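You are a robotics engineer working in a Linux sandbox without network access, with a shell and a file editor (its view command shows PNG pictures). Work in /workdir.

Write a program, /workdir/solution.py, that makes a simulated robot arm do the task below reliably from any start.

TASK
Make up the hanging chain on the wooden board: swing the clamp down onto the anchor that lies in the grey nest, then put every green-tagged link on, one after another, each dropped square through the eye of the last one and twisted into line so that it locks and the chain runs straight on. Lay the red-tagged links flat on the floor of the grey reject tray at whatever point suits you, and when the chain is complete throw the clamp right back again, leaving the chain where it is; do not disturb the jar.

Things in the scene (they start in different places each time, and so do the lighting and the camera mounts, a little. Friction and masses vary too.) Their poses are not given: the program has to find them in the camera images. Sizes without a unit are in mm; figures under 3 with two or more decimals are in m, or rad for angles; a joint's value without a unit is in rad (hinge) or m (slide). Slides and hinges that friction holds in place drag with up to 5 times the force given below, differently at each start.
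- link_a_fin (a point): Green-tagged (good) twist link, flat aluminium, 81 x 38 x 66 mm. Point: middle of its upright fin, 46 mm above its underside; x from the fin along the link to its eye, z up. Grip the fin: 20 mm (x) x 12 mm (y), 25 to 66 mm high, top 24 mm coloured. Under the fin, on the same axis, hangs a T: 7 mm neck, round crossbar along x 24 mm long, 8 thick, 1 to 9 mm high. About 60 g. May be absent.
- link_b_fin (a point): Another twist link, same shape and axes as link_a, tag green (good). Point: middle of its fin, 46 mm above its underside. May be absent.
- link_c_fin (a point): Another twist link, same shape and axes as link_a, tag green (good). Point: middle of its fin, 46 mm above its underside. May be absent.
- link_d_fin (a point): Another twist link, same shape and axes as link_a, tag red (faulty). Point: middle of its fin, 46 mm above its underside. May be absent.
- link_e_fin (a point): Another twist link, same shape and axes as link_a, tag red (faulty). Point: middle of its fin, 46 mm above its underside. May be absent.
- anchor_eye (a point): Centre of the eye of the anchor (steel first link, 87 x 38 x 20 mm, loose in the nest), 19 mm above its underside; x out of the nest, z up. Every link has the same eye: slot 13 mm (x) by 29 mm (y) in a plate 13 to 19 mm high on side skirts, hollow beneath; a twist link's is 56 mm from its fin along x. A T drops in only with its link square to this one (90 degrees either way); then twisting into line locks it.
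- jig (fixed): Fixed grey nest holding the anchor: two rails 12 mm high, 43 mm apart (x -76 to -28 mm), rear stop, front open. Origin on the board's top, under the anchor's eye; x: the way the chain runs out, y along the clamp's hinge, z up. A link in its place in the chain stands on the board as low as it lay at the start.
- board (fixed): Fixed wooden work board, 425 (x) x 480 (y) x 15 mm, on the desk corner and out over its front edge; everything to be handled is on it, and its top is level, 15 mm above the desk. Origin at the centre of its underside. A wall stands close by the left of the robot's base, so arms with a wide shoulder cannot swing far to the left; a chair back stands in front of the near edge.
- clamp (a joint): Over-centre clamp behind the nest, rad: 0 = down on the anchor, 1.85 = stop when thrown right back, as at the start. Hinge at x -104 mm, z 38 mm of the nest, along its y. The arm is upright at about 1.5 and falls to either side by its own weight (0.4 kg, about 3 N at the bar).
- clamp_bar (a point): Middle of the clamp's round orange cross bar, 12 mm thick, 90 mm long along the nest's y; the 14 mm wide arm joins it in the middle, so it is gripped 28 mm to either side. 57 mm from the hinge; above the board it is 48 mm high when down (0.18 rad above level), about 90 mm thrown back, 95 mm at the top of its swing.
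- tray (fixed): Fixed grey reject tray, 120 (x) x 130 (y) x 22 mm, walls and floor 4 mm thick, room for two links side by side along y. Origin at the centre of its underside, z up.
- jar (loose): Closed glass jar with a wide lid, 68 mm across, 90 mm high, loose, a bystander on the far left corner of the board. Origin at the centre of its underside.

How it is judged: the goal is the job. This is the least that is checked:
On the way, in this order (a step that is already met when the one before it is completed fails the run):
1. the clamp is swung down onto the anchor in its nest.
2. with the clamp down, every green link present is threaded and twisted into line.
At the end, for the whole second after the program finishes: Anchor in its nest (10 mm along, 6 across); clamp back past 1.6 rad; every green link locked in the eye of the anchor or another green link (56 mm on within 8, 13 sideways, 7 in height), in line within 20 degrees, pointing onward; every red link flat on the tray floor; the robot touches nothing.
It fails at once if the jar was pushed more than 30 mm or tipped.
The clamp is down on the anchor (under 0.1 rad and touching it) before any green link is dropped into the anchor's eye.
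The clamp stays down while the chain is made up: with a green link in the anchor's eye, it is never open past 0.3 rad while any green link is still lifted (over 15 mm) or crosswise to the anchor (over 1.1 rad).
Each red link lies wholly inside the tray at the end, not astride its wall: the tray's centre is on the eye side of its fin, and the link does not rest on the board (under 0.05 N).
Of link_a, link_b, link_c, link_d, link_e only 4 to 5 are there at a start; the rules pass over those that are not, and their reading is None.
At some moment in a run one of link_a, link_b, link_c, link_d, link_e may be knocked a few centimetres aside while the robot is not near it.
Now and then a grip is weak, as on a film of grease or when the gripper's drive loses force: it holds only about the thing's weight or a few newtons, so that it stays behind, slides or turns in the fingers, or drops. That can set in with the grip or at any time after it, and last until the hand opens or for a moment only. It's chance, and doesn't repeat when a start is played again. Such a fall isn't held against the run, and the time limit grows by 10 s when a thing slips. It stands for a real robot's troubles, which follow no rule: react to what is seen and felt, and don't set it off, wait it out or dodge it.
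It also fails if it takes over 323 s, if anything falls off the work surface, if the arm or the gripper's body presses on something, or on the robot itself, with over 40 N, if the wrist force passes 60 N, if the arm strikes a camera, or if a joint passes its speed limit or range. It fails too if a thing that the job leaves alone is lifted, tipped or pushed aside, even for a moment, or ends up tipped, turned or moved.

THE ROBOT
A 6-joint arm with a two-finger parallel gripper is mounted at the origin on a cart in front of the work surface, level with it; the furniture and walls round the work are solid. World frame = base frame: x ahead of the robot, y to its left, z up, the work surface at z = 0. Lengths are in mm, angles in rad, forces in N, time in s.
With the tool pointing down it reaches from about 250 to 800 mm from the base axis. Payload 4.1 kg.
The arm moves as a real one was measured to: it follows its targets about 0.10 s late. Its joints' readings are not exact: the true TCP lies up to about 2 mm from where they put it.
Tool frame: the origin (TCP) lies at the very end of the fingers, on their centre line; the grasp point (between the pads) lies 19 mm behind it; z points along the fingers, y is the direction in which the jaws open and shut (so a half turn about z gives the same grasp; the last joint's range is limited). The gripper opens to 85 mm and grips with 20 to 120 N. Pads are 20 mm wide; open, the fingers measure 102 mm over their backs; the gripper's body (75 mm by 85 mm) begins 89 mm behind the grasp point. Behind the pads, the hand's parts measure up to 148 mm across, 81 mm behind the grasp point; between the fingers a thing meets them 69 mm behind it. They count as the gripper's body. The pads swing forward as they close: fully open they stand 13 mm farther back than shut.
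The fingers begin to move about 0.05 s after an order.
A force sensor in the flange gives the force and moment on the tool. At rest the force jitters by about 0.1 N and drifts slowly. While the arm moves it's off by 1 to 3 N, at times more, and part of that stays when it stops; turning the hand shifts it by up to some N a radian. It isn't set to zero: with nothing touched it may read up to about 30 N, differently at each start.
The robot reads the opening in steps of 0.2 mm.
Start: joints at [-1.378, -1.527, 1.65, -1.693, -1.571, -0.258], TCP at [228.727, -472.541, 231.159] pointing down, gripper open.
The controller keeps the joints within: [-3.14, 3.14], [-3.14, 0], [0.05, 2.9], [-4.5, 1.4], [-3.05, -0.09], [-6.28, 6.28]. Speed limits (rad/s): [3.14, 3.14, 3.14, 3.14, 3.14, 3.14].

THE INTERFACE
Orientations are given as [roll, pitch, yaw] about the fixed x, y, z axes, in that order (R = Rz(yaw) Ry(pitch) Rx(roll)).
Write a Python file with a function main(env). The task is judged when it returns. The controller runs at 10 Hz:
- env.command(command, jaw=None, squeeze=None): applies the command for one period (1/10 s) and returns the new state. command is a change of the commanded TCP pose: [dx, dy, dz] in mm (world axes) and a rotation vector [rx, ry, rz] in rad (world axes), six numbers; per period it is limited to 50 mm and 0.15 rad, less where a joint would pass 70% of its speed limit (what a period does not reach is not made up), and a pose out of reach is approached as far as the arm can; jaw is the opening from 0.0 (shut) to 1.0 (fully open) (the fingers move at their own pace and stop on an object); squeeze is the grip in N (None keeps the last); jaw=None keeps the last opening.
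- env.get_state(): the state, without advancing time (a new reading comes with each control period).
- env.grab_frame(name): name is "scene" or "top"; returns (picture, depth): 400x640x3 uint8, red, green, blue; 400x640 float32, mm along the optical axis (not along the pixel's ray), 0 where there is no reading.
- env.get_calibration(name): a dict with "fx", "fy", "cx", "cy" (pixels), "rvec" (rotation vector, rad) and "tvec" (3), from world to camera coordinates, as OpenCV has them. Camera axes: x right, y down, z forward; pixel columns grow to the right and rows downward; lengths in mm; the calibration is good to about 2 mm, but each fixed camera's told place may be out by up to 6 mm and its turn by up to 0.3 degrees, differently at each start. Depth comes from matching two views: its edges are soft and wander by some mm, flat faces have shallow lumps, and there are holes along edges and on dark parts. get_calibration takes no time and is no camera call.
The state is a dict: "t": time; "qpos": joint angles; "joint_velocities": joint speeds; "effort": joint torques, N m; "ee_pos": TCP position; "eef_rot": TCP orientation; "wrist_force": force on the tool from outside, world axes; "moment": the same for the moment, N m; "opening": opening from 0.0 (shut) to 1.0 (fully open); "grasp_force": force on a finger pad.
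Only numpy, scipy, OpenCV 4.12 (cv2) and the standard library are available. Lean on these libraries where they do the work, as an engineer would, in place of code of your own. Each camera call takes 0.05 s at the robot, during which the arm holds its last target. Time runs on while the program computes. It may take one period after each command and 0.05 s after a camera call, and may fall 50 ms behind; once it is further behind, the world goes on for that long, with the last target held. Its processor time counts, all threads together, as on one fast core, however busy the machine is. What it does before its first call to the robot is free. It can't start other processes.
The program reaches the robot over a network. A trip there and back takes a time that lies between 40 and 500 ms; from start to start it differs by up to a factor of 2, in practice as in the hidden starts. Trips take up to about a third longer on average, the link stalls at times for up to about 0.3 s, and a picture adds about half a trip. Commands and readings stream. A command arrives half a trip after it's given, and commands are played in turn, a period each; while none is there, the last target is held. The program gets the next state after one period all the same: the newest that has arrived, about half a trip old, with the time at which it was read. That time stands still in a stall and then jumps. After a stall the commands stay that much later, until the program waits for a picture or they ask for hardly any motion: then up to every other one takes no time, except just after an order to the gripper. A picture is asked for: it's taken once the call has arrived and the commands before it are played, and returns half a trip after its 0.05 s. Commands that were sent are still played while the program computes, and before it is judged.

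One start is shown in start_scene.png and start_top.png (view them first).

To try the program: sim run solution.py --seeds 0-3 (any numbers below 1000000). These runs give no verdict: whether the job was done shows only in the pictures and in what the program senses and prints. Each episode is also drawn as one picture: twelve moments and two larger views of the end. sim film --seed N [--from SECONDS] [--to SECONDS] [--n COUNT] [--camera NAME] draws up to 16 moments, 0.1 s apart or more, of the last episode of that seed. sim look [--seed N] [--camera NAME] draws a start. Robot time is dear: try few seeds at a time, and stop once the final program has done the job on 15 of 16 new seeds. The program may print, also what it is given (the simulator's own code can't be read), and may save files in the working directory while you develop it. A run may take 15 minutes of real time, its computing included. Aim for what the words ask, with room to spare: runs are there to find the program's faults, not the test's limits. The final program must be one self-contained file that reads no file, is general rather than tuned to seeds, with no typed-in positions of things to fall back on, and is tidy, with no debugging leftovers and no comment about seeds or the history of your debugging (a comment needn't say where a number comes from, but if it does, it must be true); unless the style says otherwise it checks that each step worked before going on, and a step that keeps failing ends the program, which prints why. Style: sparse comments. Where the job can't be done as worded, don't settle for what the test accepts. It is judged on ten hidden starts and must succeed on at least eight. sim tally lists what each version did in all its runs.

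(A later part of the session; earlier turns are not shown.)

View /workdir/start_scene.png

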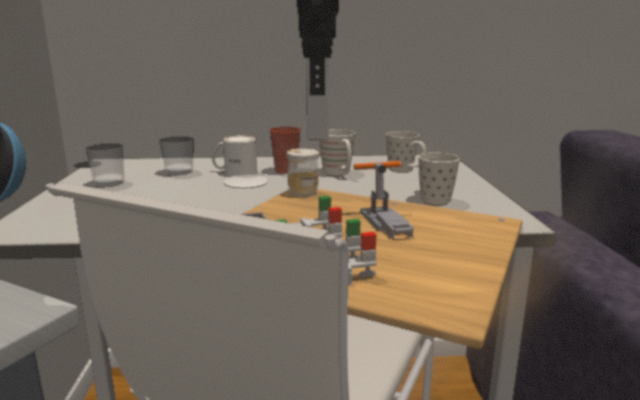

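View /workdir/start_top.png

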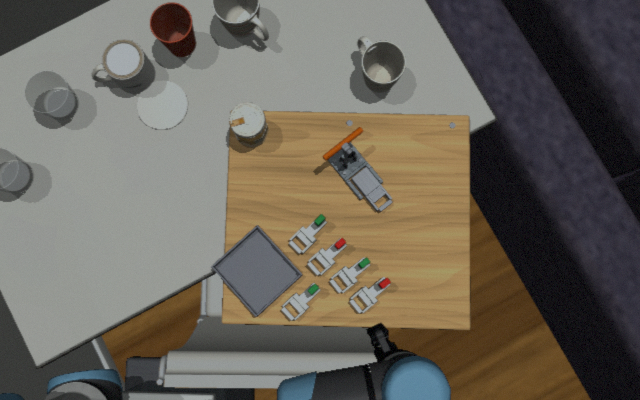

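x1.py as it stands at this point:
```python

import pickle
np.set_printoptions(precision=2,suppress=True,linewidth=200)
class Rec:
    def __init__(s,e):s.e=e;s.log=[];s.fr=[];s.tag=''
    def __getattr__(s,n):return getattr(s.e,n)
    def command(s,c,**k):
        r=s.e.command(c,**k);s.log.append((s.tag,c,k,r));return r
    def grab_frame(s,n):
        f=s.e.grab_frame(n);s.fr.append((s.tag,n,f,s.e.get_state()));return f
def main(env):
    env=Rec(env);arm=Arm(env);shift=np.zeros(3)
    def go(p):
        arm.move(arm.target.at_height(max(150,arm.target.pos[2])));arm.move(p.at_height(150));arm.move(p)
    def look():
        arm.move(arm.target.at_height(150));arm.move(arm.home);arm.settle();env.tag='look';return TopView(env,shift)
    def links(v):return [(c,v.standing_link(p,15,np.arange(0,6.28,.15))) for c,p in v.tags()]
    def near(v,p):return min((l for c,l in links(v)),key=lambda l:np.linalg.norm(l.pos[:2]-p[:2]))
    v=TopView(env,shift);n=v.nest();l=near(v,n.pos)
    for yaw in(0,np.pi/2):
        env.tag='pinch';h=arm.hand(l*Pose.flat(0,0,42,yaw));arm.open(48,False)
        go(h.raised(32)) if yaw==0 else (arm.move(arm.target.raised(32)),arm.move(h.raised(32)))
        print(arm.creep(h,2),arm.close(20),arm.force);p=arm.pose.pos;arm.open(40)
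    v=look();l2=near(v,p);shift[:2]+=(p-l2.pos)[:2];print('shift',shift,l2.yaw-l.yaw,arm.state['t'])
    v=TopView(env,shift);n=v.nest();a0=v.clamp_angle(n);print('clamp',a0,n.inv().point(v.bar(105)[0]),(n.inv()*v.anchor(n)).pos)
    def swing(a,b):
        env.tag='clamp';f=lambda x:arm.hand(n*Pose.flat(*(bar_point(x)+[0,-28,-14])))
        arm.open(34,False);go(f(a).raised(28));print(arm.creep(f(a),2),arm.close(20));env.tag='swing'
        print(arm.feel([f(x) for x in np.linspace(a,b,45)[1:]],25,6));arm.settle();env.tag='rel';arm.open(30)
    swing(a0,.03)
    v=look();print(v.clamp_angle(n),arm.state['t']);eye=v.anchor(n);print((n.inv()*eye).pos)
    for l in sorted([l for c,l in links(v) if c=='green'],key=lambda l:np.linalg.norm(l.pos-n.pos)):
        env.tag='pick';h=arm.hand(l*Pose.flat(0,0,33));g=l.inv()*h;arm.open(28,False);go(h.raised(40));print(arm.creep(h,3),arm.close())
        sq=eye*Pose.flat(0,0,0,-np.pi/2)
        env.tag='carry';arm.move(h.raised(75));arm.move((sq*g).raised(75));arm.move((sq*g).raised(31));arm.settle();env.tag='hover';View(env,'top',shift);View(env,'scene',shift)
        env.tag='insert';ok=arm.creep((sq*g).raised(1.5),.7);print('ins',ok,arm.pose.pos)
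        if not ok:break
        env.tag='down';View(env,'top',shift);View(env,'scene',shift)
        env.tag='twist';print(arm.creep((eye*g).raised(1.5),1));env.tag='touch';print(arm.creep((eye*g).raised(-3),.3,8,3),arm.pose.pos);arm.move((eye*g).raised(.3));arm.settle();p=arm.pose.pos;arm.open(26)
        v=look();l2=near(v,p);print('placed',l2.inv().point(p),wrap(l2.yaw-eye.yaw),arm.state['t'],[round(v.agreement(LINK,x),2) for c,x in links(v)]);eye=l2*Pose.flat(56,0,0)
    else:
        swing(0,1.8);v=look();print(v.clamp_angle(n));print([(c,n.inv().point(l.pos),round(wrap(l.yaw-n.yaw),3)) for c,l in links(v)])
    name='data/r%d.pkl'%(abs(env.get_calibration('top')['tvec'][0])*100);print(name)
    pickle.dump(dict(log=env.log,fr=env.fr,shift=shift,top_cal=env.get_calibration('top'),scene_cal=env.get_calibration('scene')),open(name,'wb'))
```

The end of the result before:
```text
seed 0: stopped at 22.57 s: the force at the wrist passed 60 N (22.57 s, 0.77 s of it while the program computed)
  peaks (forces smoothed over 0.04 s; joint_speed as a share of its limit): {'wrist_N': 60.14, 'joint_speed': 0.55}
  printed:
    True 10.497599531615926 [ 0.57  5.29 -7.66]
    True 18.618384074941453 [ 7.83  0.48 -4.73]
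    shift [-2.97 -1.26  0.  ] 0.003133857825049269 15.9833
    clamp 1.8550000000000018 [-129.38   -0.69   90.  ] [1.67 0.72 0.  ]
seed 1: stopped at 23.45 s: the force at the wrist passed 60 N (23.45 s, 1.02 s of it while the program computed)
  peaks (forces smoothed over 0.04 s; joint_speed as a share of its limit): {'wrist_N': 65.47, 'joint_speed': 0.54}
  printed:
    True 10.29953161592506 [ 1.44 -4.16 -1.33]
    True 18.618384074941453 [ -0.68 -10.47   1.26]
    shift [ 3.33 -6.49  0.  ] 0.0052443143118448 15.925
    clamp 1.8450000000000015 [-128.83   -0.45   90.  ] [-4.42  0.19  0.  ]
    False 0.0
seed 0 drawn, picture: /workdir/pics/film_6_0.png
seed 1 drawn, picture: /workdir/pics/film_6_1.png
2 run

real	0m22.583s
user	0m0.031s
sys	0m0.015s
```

```bash
cd /workdir; sim film --seed 1 --from 19 --to 23.4 --n 6
```

View /workdir/pics/film_6_1.png

```text
picture: /workdir/pics/part_0_1.png
```

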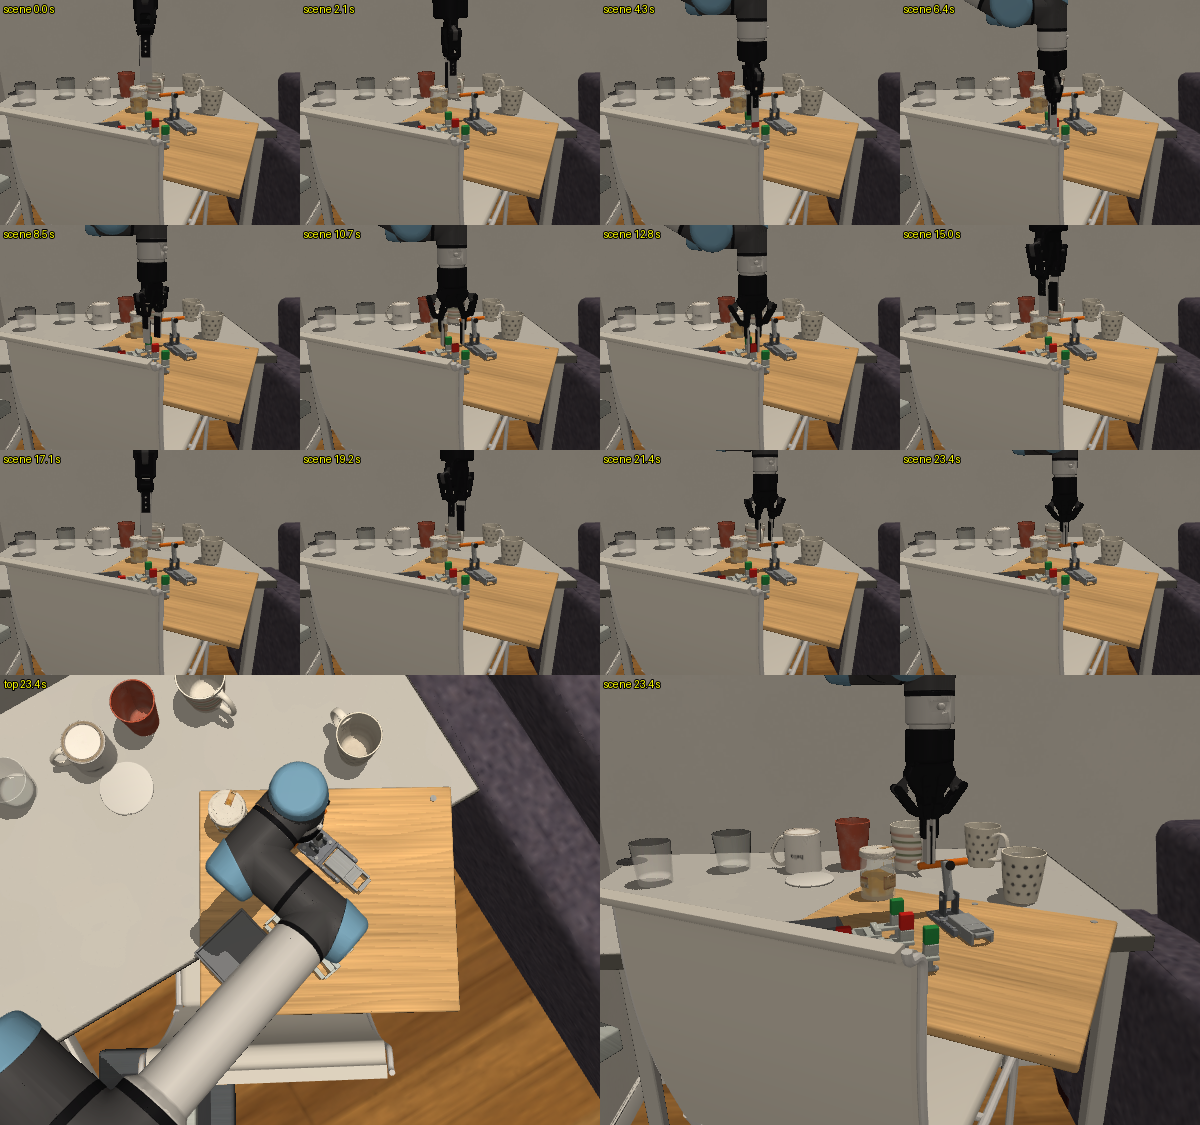

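```bash
cd /workdir; python3 - <<'E'
s=open('x1.py').read()
s=s.replace("[0,-28,-14])))","[0,-28,-14]),np.pi/2))")
s=s.replace("def main(env):\n    env=Rec(env);arm=Arm(env);shift=np.zeros(3)","shift=np.zeros(3)\ndef run(env):\n    arm=Arm(env)")
a=s.index("    name='data")
s=s[:a]+"def main(env):\n  env=Rec(env)\n  try:run(env)\n  finally:\n"+s[a:]
open('x1.py','w').write(s)
E
cat p1.py p2.py x1.py > e1.py; time sim run e1.py --seeds 0-1
```

```text
seed 0: ran (135.72 s, 3.88 s of it while the program computed)
  peaks (forces smoothed over 0.04 s; joint_speed as a share of its limit): {'wrist_N': 26.81, 'joint_speed': 0.55}
  printed:
    True 10.497599531615926 [ 0.54  5.71 -7.85]
    True 18.618384074941453 [ 7.13  0.49 -4.76]
    shift [-2.8 -1.1  0. ] -0.0017490066894807477 16.3833
    clamp 1.8550000000000018 [-129.39   -0.64   90.  ] [1.66 0.71 0.  ]
    True 9.903395784543326
    True
    0.06500000000000014 35.7667
    [1.65 0.66 0.  ]
    True 10.497599531615926
    ins True [ 529.28 -486.77   49.48]
    False
    False [ 529.56 -486.97   47.41]
    placed [-1.45 -1.47 33.23] 0.005126155703304214 61.4667 [np.float64(0.82), np.float64(0.85), np.float64(0.87), np.float64(0.83)]
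    True 0.0
    ins True [ 484.64 -522.95   49.59]
    False
    True [ 484.69 -522.96   45.16]
    placed [56.03  0.03 33.33] 0.0012863662159694478 89.0333 [np.float64(0.82), np.float64(0.86), np.float64(0.87), np.float64(0.84)]
    True 10.497599531615926
    ins True [ 484.64 -522.92   49.78]
    False
    False [ 484.87 -523.12   47.39]
    placed [-1.15 -1.31 33.23] 0.007505755744106946 114.9 [np.float64(0.73), np.float64(0.78), np.float64(0.87), np.float64(0.85)]
    True 9.903395784543326
    False
    0.06500000000000014
    [('green', array([3.3 , 1.97, 0.  ]), np.float64(0.019)), ('green', array([60.11,  4.76,  0.  ]), np.float64(0.032)), ('green', array([   2.45, -143.51,    0.  ]), np.float64(-1.904)), ('red', array([  81.63, -112.96,    0.  ]), np.float64(-1.494))]
    data/r33459.pkl
seed 1: ran (102.66 s, 3.03 s of it while the program computed)
  peaks (forces smoothed over 0.04 s; joint_speed as a share of its limit): {'wrist_N': 35.69, 'joint_speed': 0.54}
  printed:
    True 10.29953161592506 [ 1.69 -3.69 -1.25]
    True 18.618384074941453 [ -0.5  -10.66   1.16]
    shift [ 3.33 -6.41  0.  ] 0.004010855381642031 15.75
    clamp 1.8400000000000016 [-128.73   -0.5    90.  ] [-4.35  0.42  0.  ]
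    True 10.101463700234191
    False
    0.19500000000000026 34.225
    [-4.33  0.44  0.  ]
    True 10.497599531615926
    ins True [ 527.27 -468.3    49.56]
    True
    False [ 527.55 -468.35   47.66]
    placed [ 1.63  0.81 33.22] -0.0022760849449938725 57.95 [np.float64(0.82), np.float64(0.86), np.float64(0.84), np.float64(0.84)]
    True 10.497599531615926
    ins True [ 489.72 -507.69   49.77]
    True
    False [ 489.99 -507.69   47.69]
    placed [ 1.69  0.55 33.24] -0.006745718444250315 82.4667 [np.float64(0.72), np.float64(0.82), np.float64(0.83), np.float64(0.85)]
    True 9.903395784543326
    False
    0.20000000000000026
    [('green', array([-5.67, -0.6 ,  0.  ]), np.float64(0.008)), ('green', array([48.33, -0.47,  0.  ]), np.float64(0.006)), ('red', array([   2.97, -121.03,    0.  ]), np.float64(-1.699)), ('red', array([  21.44, -215.46,    0.  ]), np.float64(-1.739))]
    data/r34113.pkl
seed 0 drawn, picture: /workdir/pics/film_8_0.png
seed 1 drawn, picture: /workdir/pics/film_8_1.png
2 run

real	1m37.263s
user	0m0.024s
sys	0m0.004s
```

```bash
cd /workdir; cat > lg.py <<'E'
import pickle,sys,numpy as np,itertools
np.set_printoptions(precision=1,suppress=True,linewidth=200)
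d=pickle.load(open(sys.argv[1],'rb'));a,b,k=map(float,sys.argv[2:5]);p=np.array([228.727,-472.541,231.159])
for i,(tag,c,kw,s) in enumerate(d['log']):
    p=p+c[:3]
    if a<=s['t']<=b and (i%k==0 or kw):print('%.1f'%s['t'],tag,s['ee_pos'],p-s['ee_pos'],'%.2f'%s['eef_rot'][2],'F',s['wrist_force'],'M',(s['moment']*1000).round(),'%.1f %.1f'%(s['opening']*85,s['grasp_force']),kw or '')
E
python3 lg.py data/r34113.pkl 22 32 3; python3 lg.py data/r34113.pkl 88 99 3; echo; python3 lg.py data/r33459.pkl 41 59 4
python3 - <<'E'
import pickle,cv2,numpy as np
T=[];S=[]
for f in('33459','34113'):
  for tag,n,fr,s in pickle.load(open(f'data/r{f}.pkl','rb'))['fr']:
    if tag in('hover','down') and s['opening']>.05:
        (T if n=='top' else S).append(cv2.resize(fr[0][120:320,300:500,::-1] if n=='top' else fr[0][170:270,340:440,::-1],(450,450),interpolation=cv2.INTER_CUBIC))
cv2.imwrite('pics/a.png',np.vstack([np.hstack(T[:4]),np.hstack(S[:4]),np.hstack(S[4:8])]))
E
```

View /workdir/pics/a.png

View /workdir/pics/film_8_0.png

```text
22.2 clamp [ 592.1 -358.4   97. ] [ 0.   0.  -6.6] -0.76 F [ 2.  -3.5 -1.8] M [ 9.  9. -1.] 34.1 0.0 
22.5 clamp [ 592.1 -358.4   90.9] [ 0.  -0.  -0.6] -0.76 F [ 1.7 -3.9 -1.7] M [ 2.  7. -2.] 34.1 0.0 
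22.6 clamp [ 592.1 -358.4   90.4] [ 0. -0. -0.] -0.76 F [ 1.9 -3.1 -1.5] M [ 5.  6. -1.] 34.1 0.0 {'jaw': 0.0, 'squeeze': 20}
22.8 clamp [ 592.1 -358.4   90.3] [0. 0. 0.] -0.76 F [ 2.  -3.4 -1.8] M [ 3. 12.  3.] 32.7 0.0 
23.1 clamp [ 592.1 -358.4   90.4] [ 0.  0. -0.] -0.76 F [ 1.3 -3.4 -1.3] M [ 16. 101.  84.] 10.1 22.1 
23.4 swing [ 592.1 -358.4   90.4] [ 0.  0. -0.] -0.76 F [ 1.4 -3.6 -1.2] M [ 11. 103.  82.] 10.1 22.1 
23.7 swing [ 592.  -358.5   90.4] [-4.4 -4.6  2.6] -0.76 F [ 2.7 -3.3 -2.5] M [  22. -165.   91.] 10.1 22.0 
24.0 swing [ 588.5 -362.2   92.5] [-5.5 -5.8  2.3] -0.76 F [ 6.6 -1.1 -4.7] M [  619. -1392.    87.] 10.1 21.8 
24.3 swing [ 583.9 -367.3   94.8] [-5.7 -5.9  1. ] -0.76 F [ 6.5 -1.2 -2.5] M [  683. -1391.    91.] 10.1 21.6 
24.6 swing [ 579.3 -372.4   96.2] [-5.9 -5.8 -0.2] -0.76 F [5.9 0.  1.2] M [  993. -1197.   105.] 10.1 21.7 
24.9 swing [ 574.8 -377.2   96.6] [-6.3 -6.1 -1.4] -0.76 F [ 6.1 -0.8  0.2] M [  841. -1144.   110.] 10.1 21.3 
25.2 swing [ 569.7 -382.6   95.8] [-5.8 -5.7 -2.2] -0.76 F [ 5.6 -1.2  1.5] M [  629. -1128.   113.] 10.1 21.3 
25.5 swing [ 564.9 -387.7   94.3] [-5.6 -5.4 -3.1] -0.76 F [ 4.4 -2.9  0.8] M [ 238. -837.  102.] 10.1 21.2 
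25.8 swing [ 560.2 -392.7   91.8] [-5.1 -4.9 -3.9] -0.76 F [ 5.7 -2.4 -0.5] M [  334. -1121.   114.] 10.1 20.9 
26.1 swing [ 555.9 -397.2   88.7] [-4.9 -4.7 -4.7] -0.76 F [ 4.7 -3.9 -0.3] M [ 123. -908.   84.] 10.1 20.8 
26.4 swing [ 551.9 -401.5   84.8] [-4.5 -4.2 -5.5] -0.76 F [ 4.5 -4.2 -0.3] M [  31. -946.   92.] 10.1 20.5 
26.7 swing [ 548.4 -405.2   80.4] [-4.2 -3.9 -6.4] -0.76 F [ 4.8 -4.2 -0.4] M [-139. -973.   90.] 10.1 20.3 
27.0 swing [ 545.1 -408.7   75.2] [-3.6 -3.2 -6.9] -0.76 F [ 6.1 -4.4 -1.7] M [ -205. -1394.    79.] 10.1 19.9 
27.3 swing [ 543.  -411.    70.6] [-3.7 -3.3 -8.6] -0.76 F [ 7.2 -4.4 -1.9] M [ -122. -1598.    81.] 10.1 19.6 
27.6 swing [ 540.9 -413.3   64.9] [-3.3 -2.8 -9.5] -0.76 F [ 9.  -3.5 -2.5] M [  112. -2139.    70.] 9.9 19.5 
27.9 swing [ 539.2 -415.1   57.8] [-2.4 -1.8 -7. ] -0.76 F [11.3 -1.5 -2.7] M [  608. -2872.    69.] 9.9 19.5 
28.2 swing [ 539.1 -416.2   53.9] [-1.7 -0.   0.4] -0.76 F [ 7.3 12.  28.5] M [ 4512. -1587.   155.] 9.9 22.5 
28.5 swing [ 539.2 -415.8   54.8] [-1.1  0.2  2.8] -0.76 F [17.9 -4.8 -8.7] M [ -342. -4640.   115.] 9.9 19.5 
28.8 swing [ 539.4 -415.3   57.6] [-1.3 -0.3  0.1] -0.76 F [ 16.9  -6.4 -10.8] M [ -924. -4347.    95.] 9.9 19.4 
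29.1 swing [ 539.4 -415.3   57.6] [-1.3 -0.3  0.1] -0.76 F [ 17.   -6.3 -10.8] M [ -914. -4350.    97.] 9.9 19.4 
29.4 swing [ 539.5 -415.2   57.5] [-1.4 -0.3  0.1] -0.76 F [ 17.3  -6.3 -10.4] M [ -910. -4345.    92.] 9.9 19.4 
29.7 swing [ 539.4 -415.3   57.6] [-1.3 -0.3  0.1] -0.76 F [ 17.1  -6.4 -10.6] M [ -909. -4350.    93.] 9.9 19.4 
30.0 swing [ 539.5 -415.3   57.6] [-1.4 -0.3  0.1] -0.76 F [ 16.7  -6.4 -11.3] M [ -918. -4346.    95.] 9.9 19.4 
30.3 swing [ 539.4 -415.3   57.6] [-1.3 -0.3  0.1] -0.76 F [ 17.1  -6.4 -10.6] M [ -909. -4344.    94.] 9.9 19.4 
30.6 swing [ 539.4 -415.2   57.5] [-1.3 -0.3  0.1] -0.76 F [ 17.   -6.5 -10.6] M [ -909. -4342.    95.] 9.9 19.4 
30.9 rel [ 539.5 -415.2   57.5] [-1.4 -0.3  0.1] -0.76 F [ 17.1  -6.4 -10.7] M [ -903. -4355.   101.] 9.9 19.4 {'jaw': 0.35294117647058826}
31.2 rel [ 538.2 -415.4   57.5] [-0.1 -0.2  0.1] -0.76 F [ 2.  -3.3 -2.4] M [ 9. 28. -2.] 23.4 0.0 
31.5 rel [ 538.1 -415.6   57.7] [-0.   0.  17.4] -0.76 F [ 2.2 -3.8 -1.7] M [ 6. 11.  5.] 29.9 0.0 
31.8 rel [ 537.9 -415.4   71.3] [ 0.2 -0.1 61.3] -0.76 F [ 1.4 -3.6 -2.5] M [19.  9.  1.] 29.9 0.0 
88.0 clamp [ 536.6 -417.2   59.8] [ 0.   0.  -6.6] -0.76 F [ 2.  -3.4 -2.1] M [13.  5. -9.] 34.1 0.0 
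88.3 clamp [ 536.6 -417.1   54.6] [ 0.  -0.  -5.4] -0.76 F [ 2.  -3.3 -1.8] M [8. 8. 5.] 34.1 0.0 
88.6 clamp [ 536.5 -417.1   49.3] [ 0.  -0.  -0.1] -0.76 F [ 1.8 -3.1 -1.8] M [16.  7.  5.] 34.1 0.0 {'jaw': 0.0, 'squeeze': 20}
88.9 clamp [ 536.6 -417.1   49.2] [-0. -0.  0.] -0.76 F [ 2.1 -3.4 -1.7] M [5. 8. 2.] 19.4 0.0 
89.2 clamp [ 538.3 -415.4   49.4] [-1.7 -1.8 -0.2] -0.76 F [12.9  7.9  0.6] M [ 3455. -3281.    98.] 9.9 22.4 
89.5 swing [ 538.3 -415.4   49.4] [-1.7 -1.8 -0.2] -0.76 F [13.1  8.2  0.5] M [ 3455. -3281.    93.] 9.9 22.4 
89.8 swing [ 538.3 -415.4   49.4] [-1.7 -1.8 -0.2] -0.76 F [12.5  8.2  0.8] M [ 3454. -3283.   100.] 9.9 22.4 
90.1 swing [ 538.3 -415.4   49.4] [-1.7 -1.8 -0.2] -0.76 F [12.8  8.   0.6] M [ 3448. -3283.    96.] 9.9 22.4 
90.4 swing [ 538.3 -415.4   49.4] [-1.7 -1.8 -0.2] -0.76 F [12.7  8.1  0.5] M [ 3450. -3275.    98.] 9.9 22.4 
90.7 swing [ 538.3 -415.4   49.4] [-1.7 -1.8 -0.2] -0.76 F [12.7  8.2  0.9] M [ 3456. -3288.   101.] 9.9 22.4 
91.0 swing [ 538.3 -415.4   49.4] [-1.7 -1.8 -0.2] -0.76 F [12.8  8.   0.7] M [ 3469. -3280.   100.] 9.9 22.4 
91.3 swing [ 538.3 -415.4   49.4] [-1.7 -1.7 -0.2] -0.76 F [13.   8.2  0.7] M [ 3458. -3287.   103.] 9.9 22.4 
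91.6 swing [ 538.3 -415.4   49.4] [-1.7 -1.8 -0.2] -0.76 F [13.   8.2  0.8] M [ 3454. -3290.   101.] 9.9 22.4 
91.9 swing [ 538.3 -415.4   49.4] [-1.  -1.   4.4] -0.76 F [13.2  8.1  1. ] M [ 3463. -3291.    96.] 9.9 22.4 
92.2 swing [ 538.6 -414.8   52.5] [0.2 0.  7.9] -0.76 F [ 16.    2.2 -12.9] M [ 1542. -4098.   113.] 9.9 21.3 
92.5 swing [ 539.7 -413.5   58.7] [1.2 0.9 8. ] -0.76 F [ 14.4   0.3 -14.1] M [ 1172. -3458.   131.] 9.9 20.9 
92.8 swing [ 541.4 -411.6   65.2] [2.1 1.8 7.4] -0.76 F [ 11.4  -1.9 -13.3] M [  577. -2620.   125.] 9.9 20.7 
93.1 swing [ 543.4 -409.5   70.9] [3.1 2.9 7.1] -0.76 F [  8.2  -3.5 -11.8] M [  -24. -1575.   118.] 9.9 20.5 
93.4 swing [ 546.  -406.8   76.7] [4.  3.8 6.1] -0.76 F [ 2.9 -5.7 -9.1] M [-617. -114.  113.] 9.9 20.5 
93.7 swing [ 548.7 -403.9   81.6] [5.2 5.1 5.3] -0.76 F [-2.8 -7.  -4.7] M [-1129.  1603.    78.] 9.9 20.6 
94.0 swing [ 552.2 -400.2   86.7] [2.8 2.5 1. ] -0.76 F [-10.7  -9.5   3. ] M [-1510.  3936.    44.] 9.9 21.1 
94.3 swing [ 554.  -398.8   88.7] [-3.9 -4.2 -5.9] -0.76 F [-11.8  -4.5  11.3] M [-235. 4256.   86.] 9.9 21.7 
94.6 swing [ 549.8 -403.2   83.3] [ 0.2  0.3 -0.5] -0.76 F [-2.3 -3.4  2.5] M [  -5. 1159.   69.] 9.9 21.1 
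94.9 swing [ 549.7 -403.2   83.1] [ 0.3  0.3 -0.4] -0.76 F [-2.8 -3.5  3.2] M [  39. 1237.   69.] 9.9 21.1 
95.2 swing [ 549.7 -403.3   83.2] [ 0.3  0.3 -0.4] -0.76 F [-2.7 -3.3  3. ] M [  42. 1239.   69.] 9.9 21.1 
95.5 swing [ 549.7 -403.3   83.1] [ 0.3  0.3 -0.4] -0.76 F [-2.4 -3.8  3.2] M [  45. 1239.   73.] 9.9 21.1 
95.8 swing [ 549.7 -403.3   83.2] [ 0.3  0.3 -0.4] -0.76 F [-2.4 -3.4  3.2] M [  44. 1232.   66.] 9.9 21.1 
96.1 swing [ 549.7 -403.2   83.1] [ 0.3  0.3 -0.4] -0.76 F [-2.6 -3.5  3.2] M [  46. 1239.   76.] 9.9 21.1 
96.4 swing [ 549.8 -403.3   83.2] [ 0.3  0.3 -0.4] -0.76 F [-2.9 -3.5  3.5] M [  53. 1238.   66.] 9.9 21.1 
96.7 swing [ 549.7 -403.3   83.1] [ 0.3  0.3 -0.4] -0.76 F [-2.4 -3.7  3.1] M [  41. 1232.   69.] 9.9 21.1 
96.8 rel [ 549.7 -403.3   83.1] [ 0.3  0.3 -0.4] -0.76 F [-2.8 -3.4  3.3] M [  48. 1233.   69.] 9.9 21.1 {'jaw': 0.35294117647058826}
97.0 rel [ 549.7 -403.3   83.1] [ 0.3  0.3 -0.4] -0.76 F [-2.5 -3.9  3.3] M [  42. 1245.   71.] 9.9 21.1 
97.3 rel [ 550.  -402.9   82.8] [-0.  -0.   4.5] -0.76 F [ 2.  -3.7 -1.8] M [ 5. 12. -6.] 29.9 0.0 
97.6 rel [ 549.9 -402.8   86.8] [ 0.1 -0.1 46.4] -0.76 F [ 2.1 -3.4 -3.2] M [18. 16.  3.] 29.9 0.0 
97.9 rel [ 550.1 -403.1  129. ] [-2.8 -0.5 21.7] -0.76 F [ 2.5 -3.1 -2.3] M [16. 19.  1.] 29.9 0.0 
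98.2 rel [ 548.2 -403.4  150.4] [-40.1  -8.6  10.2] -0.76 F [ 2.8 -3.9 -2.3] M [  39. -108.   -3.] 29.9 0.0 
98.5 rel [ 516.3 -410.3  158.5] [-83.  -17.9  21. ] -0.80 F [ 4.  -3.9 -2.2] M [ 42. -83.  11.] 29.9 0.0 
98.8 rel [ 444.1 -426.2  176.9] [-98.7 -21.1  24.8] -0.88 F [ 1.8 -3.5 -2.7] M [ 34. -35.   9.] 29.9 0.0 

41.3 pick [ 448.3 -394.7   52. ] [-0. -0. -4.] -0.80 F [ 0.9  5.2 -8.2] M [137.  55.  47.] 27.9 0.0 
41.6 pick [ 448.2 -394.7   48. ] [ 0. -0.  0.] -0.80 F [ 0.3  5.6 -8.4] M [167.  61.  44.] 27.9 0.0 {'jaw': 0.0, 'squeeze': 25.0}
41.7 pick [ 448.2 -394.7   48. ] [0. 0. 0.] -0.80 F [ 0.7  6.  -8.6] M [156.  61.  46.] 27.9 0.0 
42.1 pick [ 448.3 -394.7   48.1] [-0.   0.  -0.1] -0.80 F [ 0.1  5.8 -7.5] M [256. 160.  55.] 10.5 28.6 
42.5 carry [ 448.2 -394.7   48.2] [ 0.1 -0.  37.3] -0.80 F [ 0.2  6.3 -8.9] M [261. 117.  49.] 10.5 28.4 
42.9 carry [ 448.3 -394.7   90.5] [ 3.  -3.5 32.5] -0.80 F [ 0.6  5.7 -9.9] M [123.  25.  47.] 10.5 28.4 
43.3 carry [ 456.4 -403.9  123.2] [ 47.9 -54.5  -0.2] -0.81 F [-0.2  5.1 -8.8] M [258. 157.  46.] 10.5 28.4 
43.7 carry [ 509.9 -464.8  123.1] [ 19.5 -22.   -4.3] -0.89 F [ 2.5  4.4 -9.1] M [ -37. -150.   51.] 10.5 28.4 
44.1 carry [ 529.4 -486.9  112.9] [ -0.    0.1 -33.8] -0.92 F [ 1.6  5.3 -9.2] M [110.  -7.  41.] 10.5 28.4 
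44.5 carry [ 529.2 -486.6   79.3] [ 0.1 -0.2 -0.3] -0.92 F [ 1.7  5.8 -9.7] M [141.  15.  47.] 10.5 28.4 
45.9 insert [ 529.3 -486.8   78.9] [ 0.  -0.   0.1] -0.92 F [ 1.   5.6 -9.1] M [140.  24.  43.] 10.5 28.4 
46.3 insert [ 529.3 -486.8   78.9] [ 0.  -0.  -1.9] -0.92 F [ 1.2  5.2 -8.9] M [147.  21.  45.] 10.5 28.4 
46.7 insert [ 529.3 -486.8   76.6] [ 0.  -0.  -2.4] -0.92 F [ 1.3  5.4 -8.8] M [127.  18.  50.] 10.5 28.4 
47.1 insert [ 529.3 -486.8   73.9] [ 0.  -0.  -2.4] -0.92 F [ 1.1  5.8 -9.4] M [142.  28.  46.] 10.5 28.4 
47.5 insert [ 529.3 -486.8   71. ] [ 0.  -0.1 -2.2] -0.92 F [ 0.7  5.4 -8.8] M [132.  22.  40.] 10.5 28.4 
47.9 insert [ 529.3 -486.8   68.2] [ 0.  -0.  -2.2] -0.92 F [ 1.4  5.9 -9.2] M [134.  16.  43.] 10.5 28.4 
48.3 insert [ 529.3 -486.8   65.5] [ 0.  -0.1 -2.2] -0.92 F [ 0.7  5.3 -9.2] M [130.  18.  48.] 10.5 28.4 
48.6 insert [ 529.3 -486.8   63.1] [ 0.1 -0.  -2.6] -0.92 F [ 1.3  5.1 -8.9] M [127.  15.  40.] 10.5 28.4 
49.1 insert [ 529.3 -486.7   60. ] [ 0.  -0.1 -2.3] -0.92 F [ 1.5  5.3 -8.3] M [142.  13.  45.] 10.5 28.4 
49.5 insert [ 529.3 -486.8   57.3] [ 0.  -0.  -2.2] -0.92 F [ 1.4  5.4 -8.5] M [139.  11.  46.] 10.5 28.4 
49.9 insert [ 529.3 -486.8   54.6] [ 0.  -0.1 -2.3] -0.92 F [ 1.4  5.3 -8.9] M [129.  11.  32.] 10.5 28.4 
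50.3 insert [ 529.3 -486.8   51.7] [ 0.  -0.  -2.2] -0.92 F [ 1.7  5.2 -9. ] M [130.  10.  35.] 10.5 28.4 
50.6 insert [ 529.3 -486.8   49.5] [ 0. -0.  0.] -0.92 F [ 1.4  5.7 -9.3] M [135.  12.  43.] 10.5 28.4 
51.8 twist [ 529.3 -486.8   49.5] [ 0.  -0.   0.1] -0.92 F [ 1.1  5.4 -9.2] M [138.  11.  35.] 10.5 28.4 
52.3 twist [ 529.3 -486.8   49.4] [ 0.  -0.   0.1] -0.74 F [-0.3  5.2 -9.4] M [116.  54.  40.] 10.5 28.4 
52.7 twist [ 529.3 -486.8   49.4] [ 0.  -0.   0.1] -0.46 F [-1.7  4.3 -9.3] M [90. 90. 42.] 10.5 28.4 
53.1 twist [ 529.3 -486.8   49.4] [ 0.  -0.1  0.1] -0.20 F [-4.   3.8 -9.2] M [ 55. 147.  51.] 10.5 28.4 
53.5 twist [ 529.3 -486.8   49.4] [ 0.  -0.1  0.1] 0.07 F [-5.6  2.3 -8.2] M [ 10. 171.  53.] 10.5 28.4 
53.9 twist [ 529.3 -486.8   49.4] [ 0.  -0.   0.1] 0.32 F [-5.6 -0.1 -9.1] M [-57. 168.  49.] 10.5 28.4 
54.3 touch [ 529.3 -486.8   49.4] [ 0.  -0.1  0.1] 0.14 F [-4.7  1.5 -8.5] M [-24. 160.  39.] 10.5 28.4 
54.7 touch [ 529.3 -486.8   49.5] [ 0.  -0.   0.1] 0.10 F [-4.8  2.1 -8.9] M [ 11. 155.  57.] 10.5 28.4 
55.1 touch [ 529.3 -486.8   49.4] [-0.  -0.  -0.8] 0.11 F [-5.4  2.2 -9.1] M [  0. 153.  51.] 10.5 28.4 
55.5 touch [ 529.3 -486.8   48.5] [ 0.  -0.  -0.8] 0.21 F [-5.   1.7 -8.9] M [-20. 147.  51.] 10.5 28.4 
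55.9 touch [ 529.4 -486.8   47.9] [-0.1 -0.  -0.8] 0.32 F [-5.9  1.9 -6.2] M [352. 312.   2.] 10.5 28.7 
56.3 touch [ 529.5 -486.9   47.7] [-0.2  0.1 -1.1] 0.41 F [-7.   1.8 -2. ] M [599. 673. -69.] 10.5 29.2 
56.7 touch [ 529.6 -487.    47.3] [-0.3  0.2  0.1] 0.48 F [-6.7  3.   1.9] M [ 851.  875. -118.] 10.5 29.5 
57.1 touch [ 529.4 -486.9   47.7] [-0.   0.   0.6] 0.47 F [-6.6  0.7 -6.1] M [143. 401.   9.] 10.5 28.7 
57.5 touch [ 529.3 -486.8   48.2] [ 0.  -0.1  0.1] 0.65 F [-6.1 -2.1 -9.2] M [-120.  150.   50.] 10.5 28.4 
57.7 touch [ 529.3 -486.8   48.2] [ 0.  -0.1  0.1] 0.65 F [-6.  -2.  -8.8] M [-113.  145.   58.] 10.5 28.4 {'jaw': 0.3058823529411765}
57.9 touch [ 529.3 -486.8   48.2] [ 0.  -0.   0.1] 0.65 F [-6.  -1.5 -8.7] M [-113.  152.   50.] 10.5 28.4 
58.3 touch [ 529.3 -486.8   48.3] [-0.  -0.  19.2] 0.65 F [-6.3 -1.4 -8.4] M [-127.  182.   57.] 25.9 0.0 
58.7 touch [ 529.2 -486.7   71.8] [ 0.1 -0.1 73.2] 0.65 F [-6.8 -1.2 -9.6] M [-142.  178.   63.] 25.9 0.0
```

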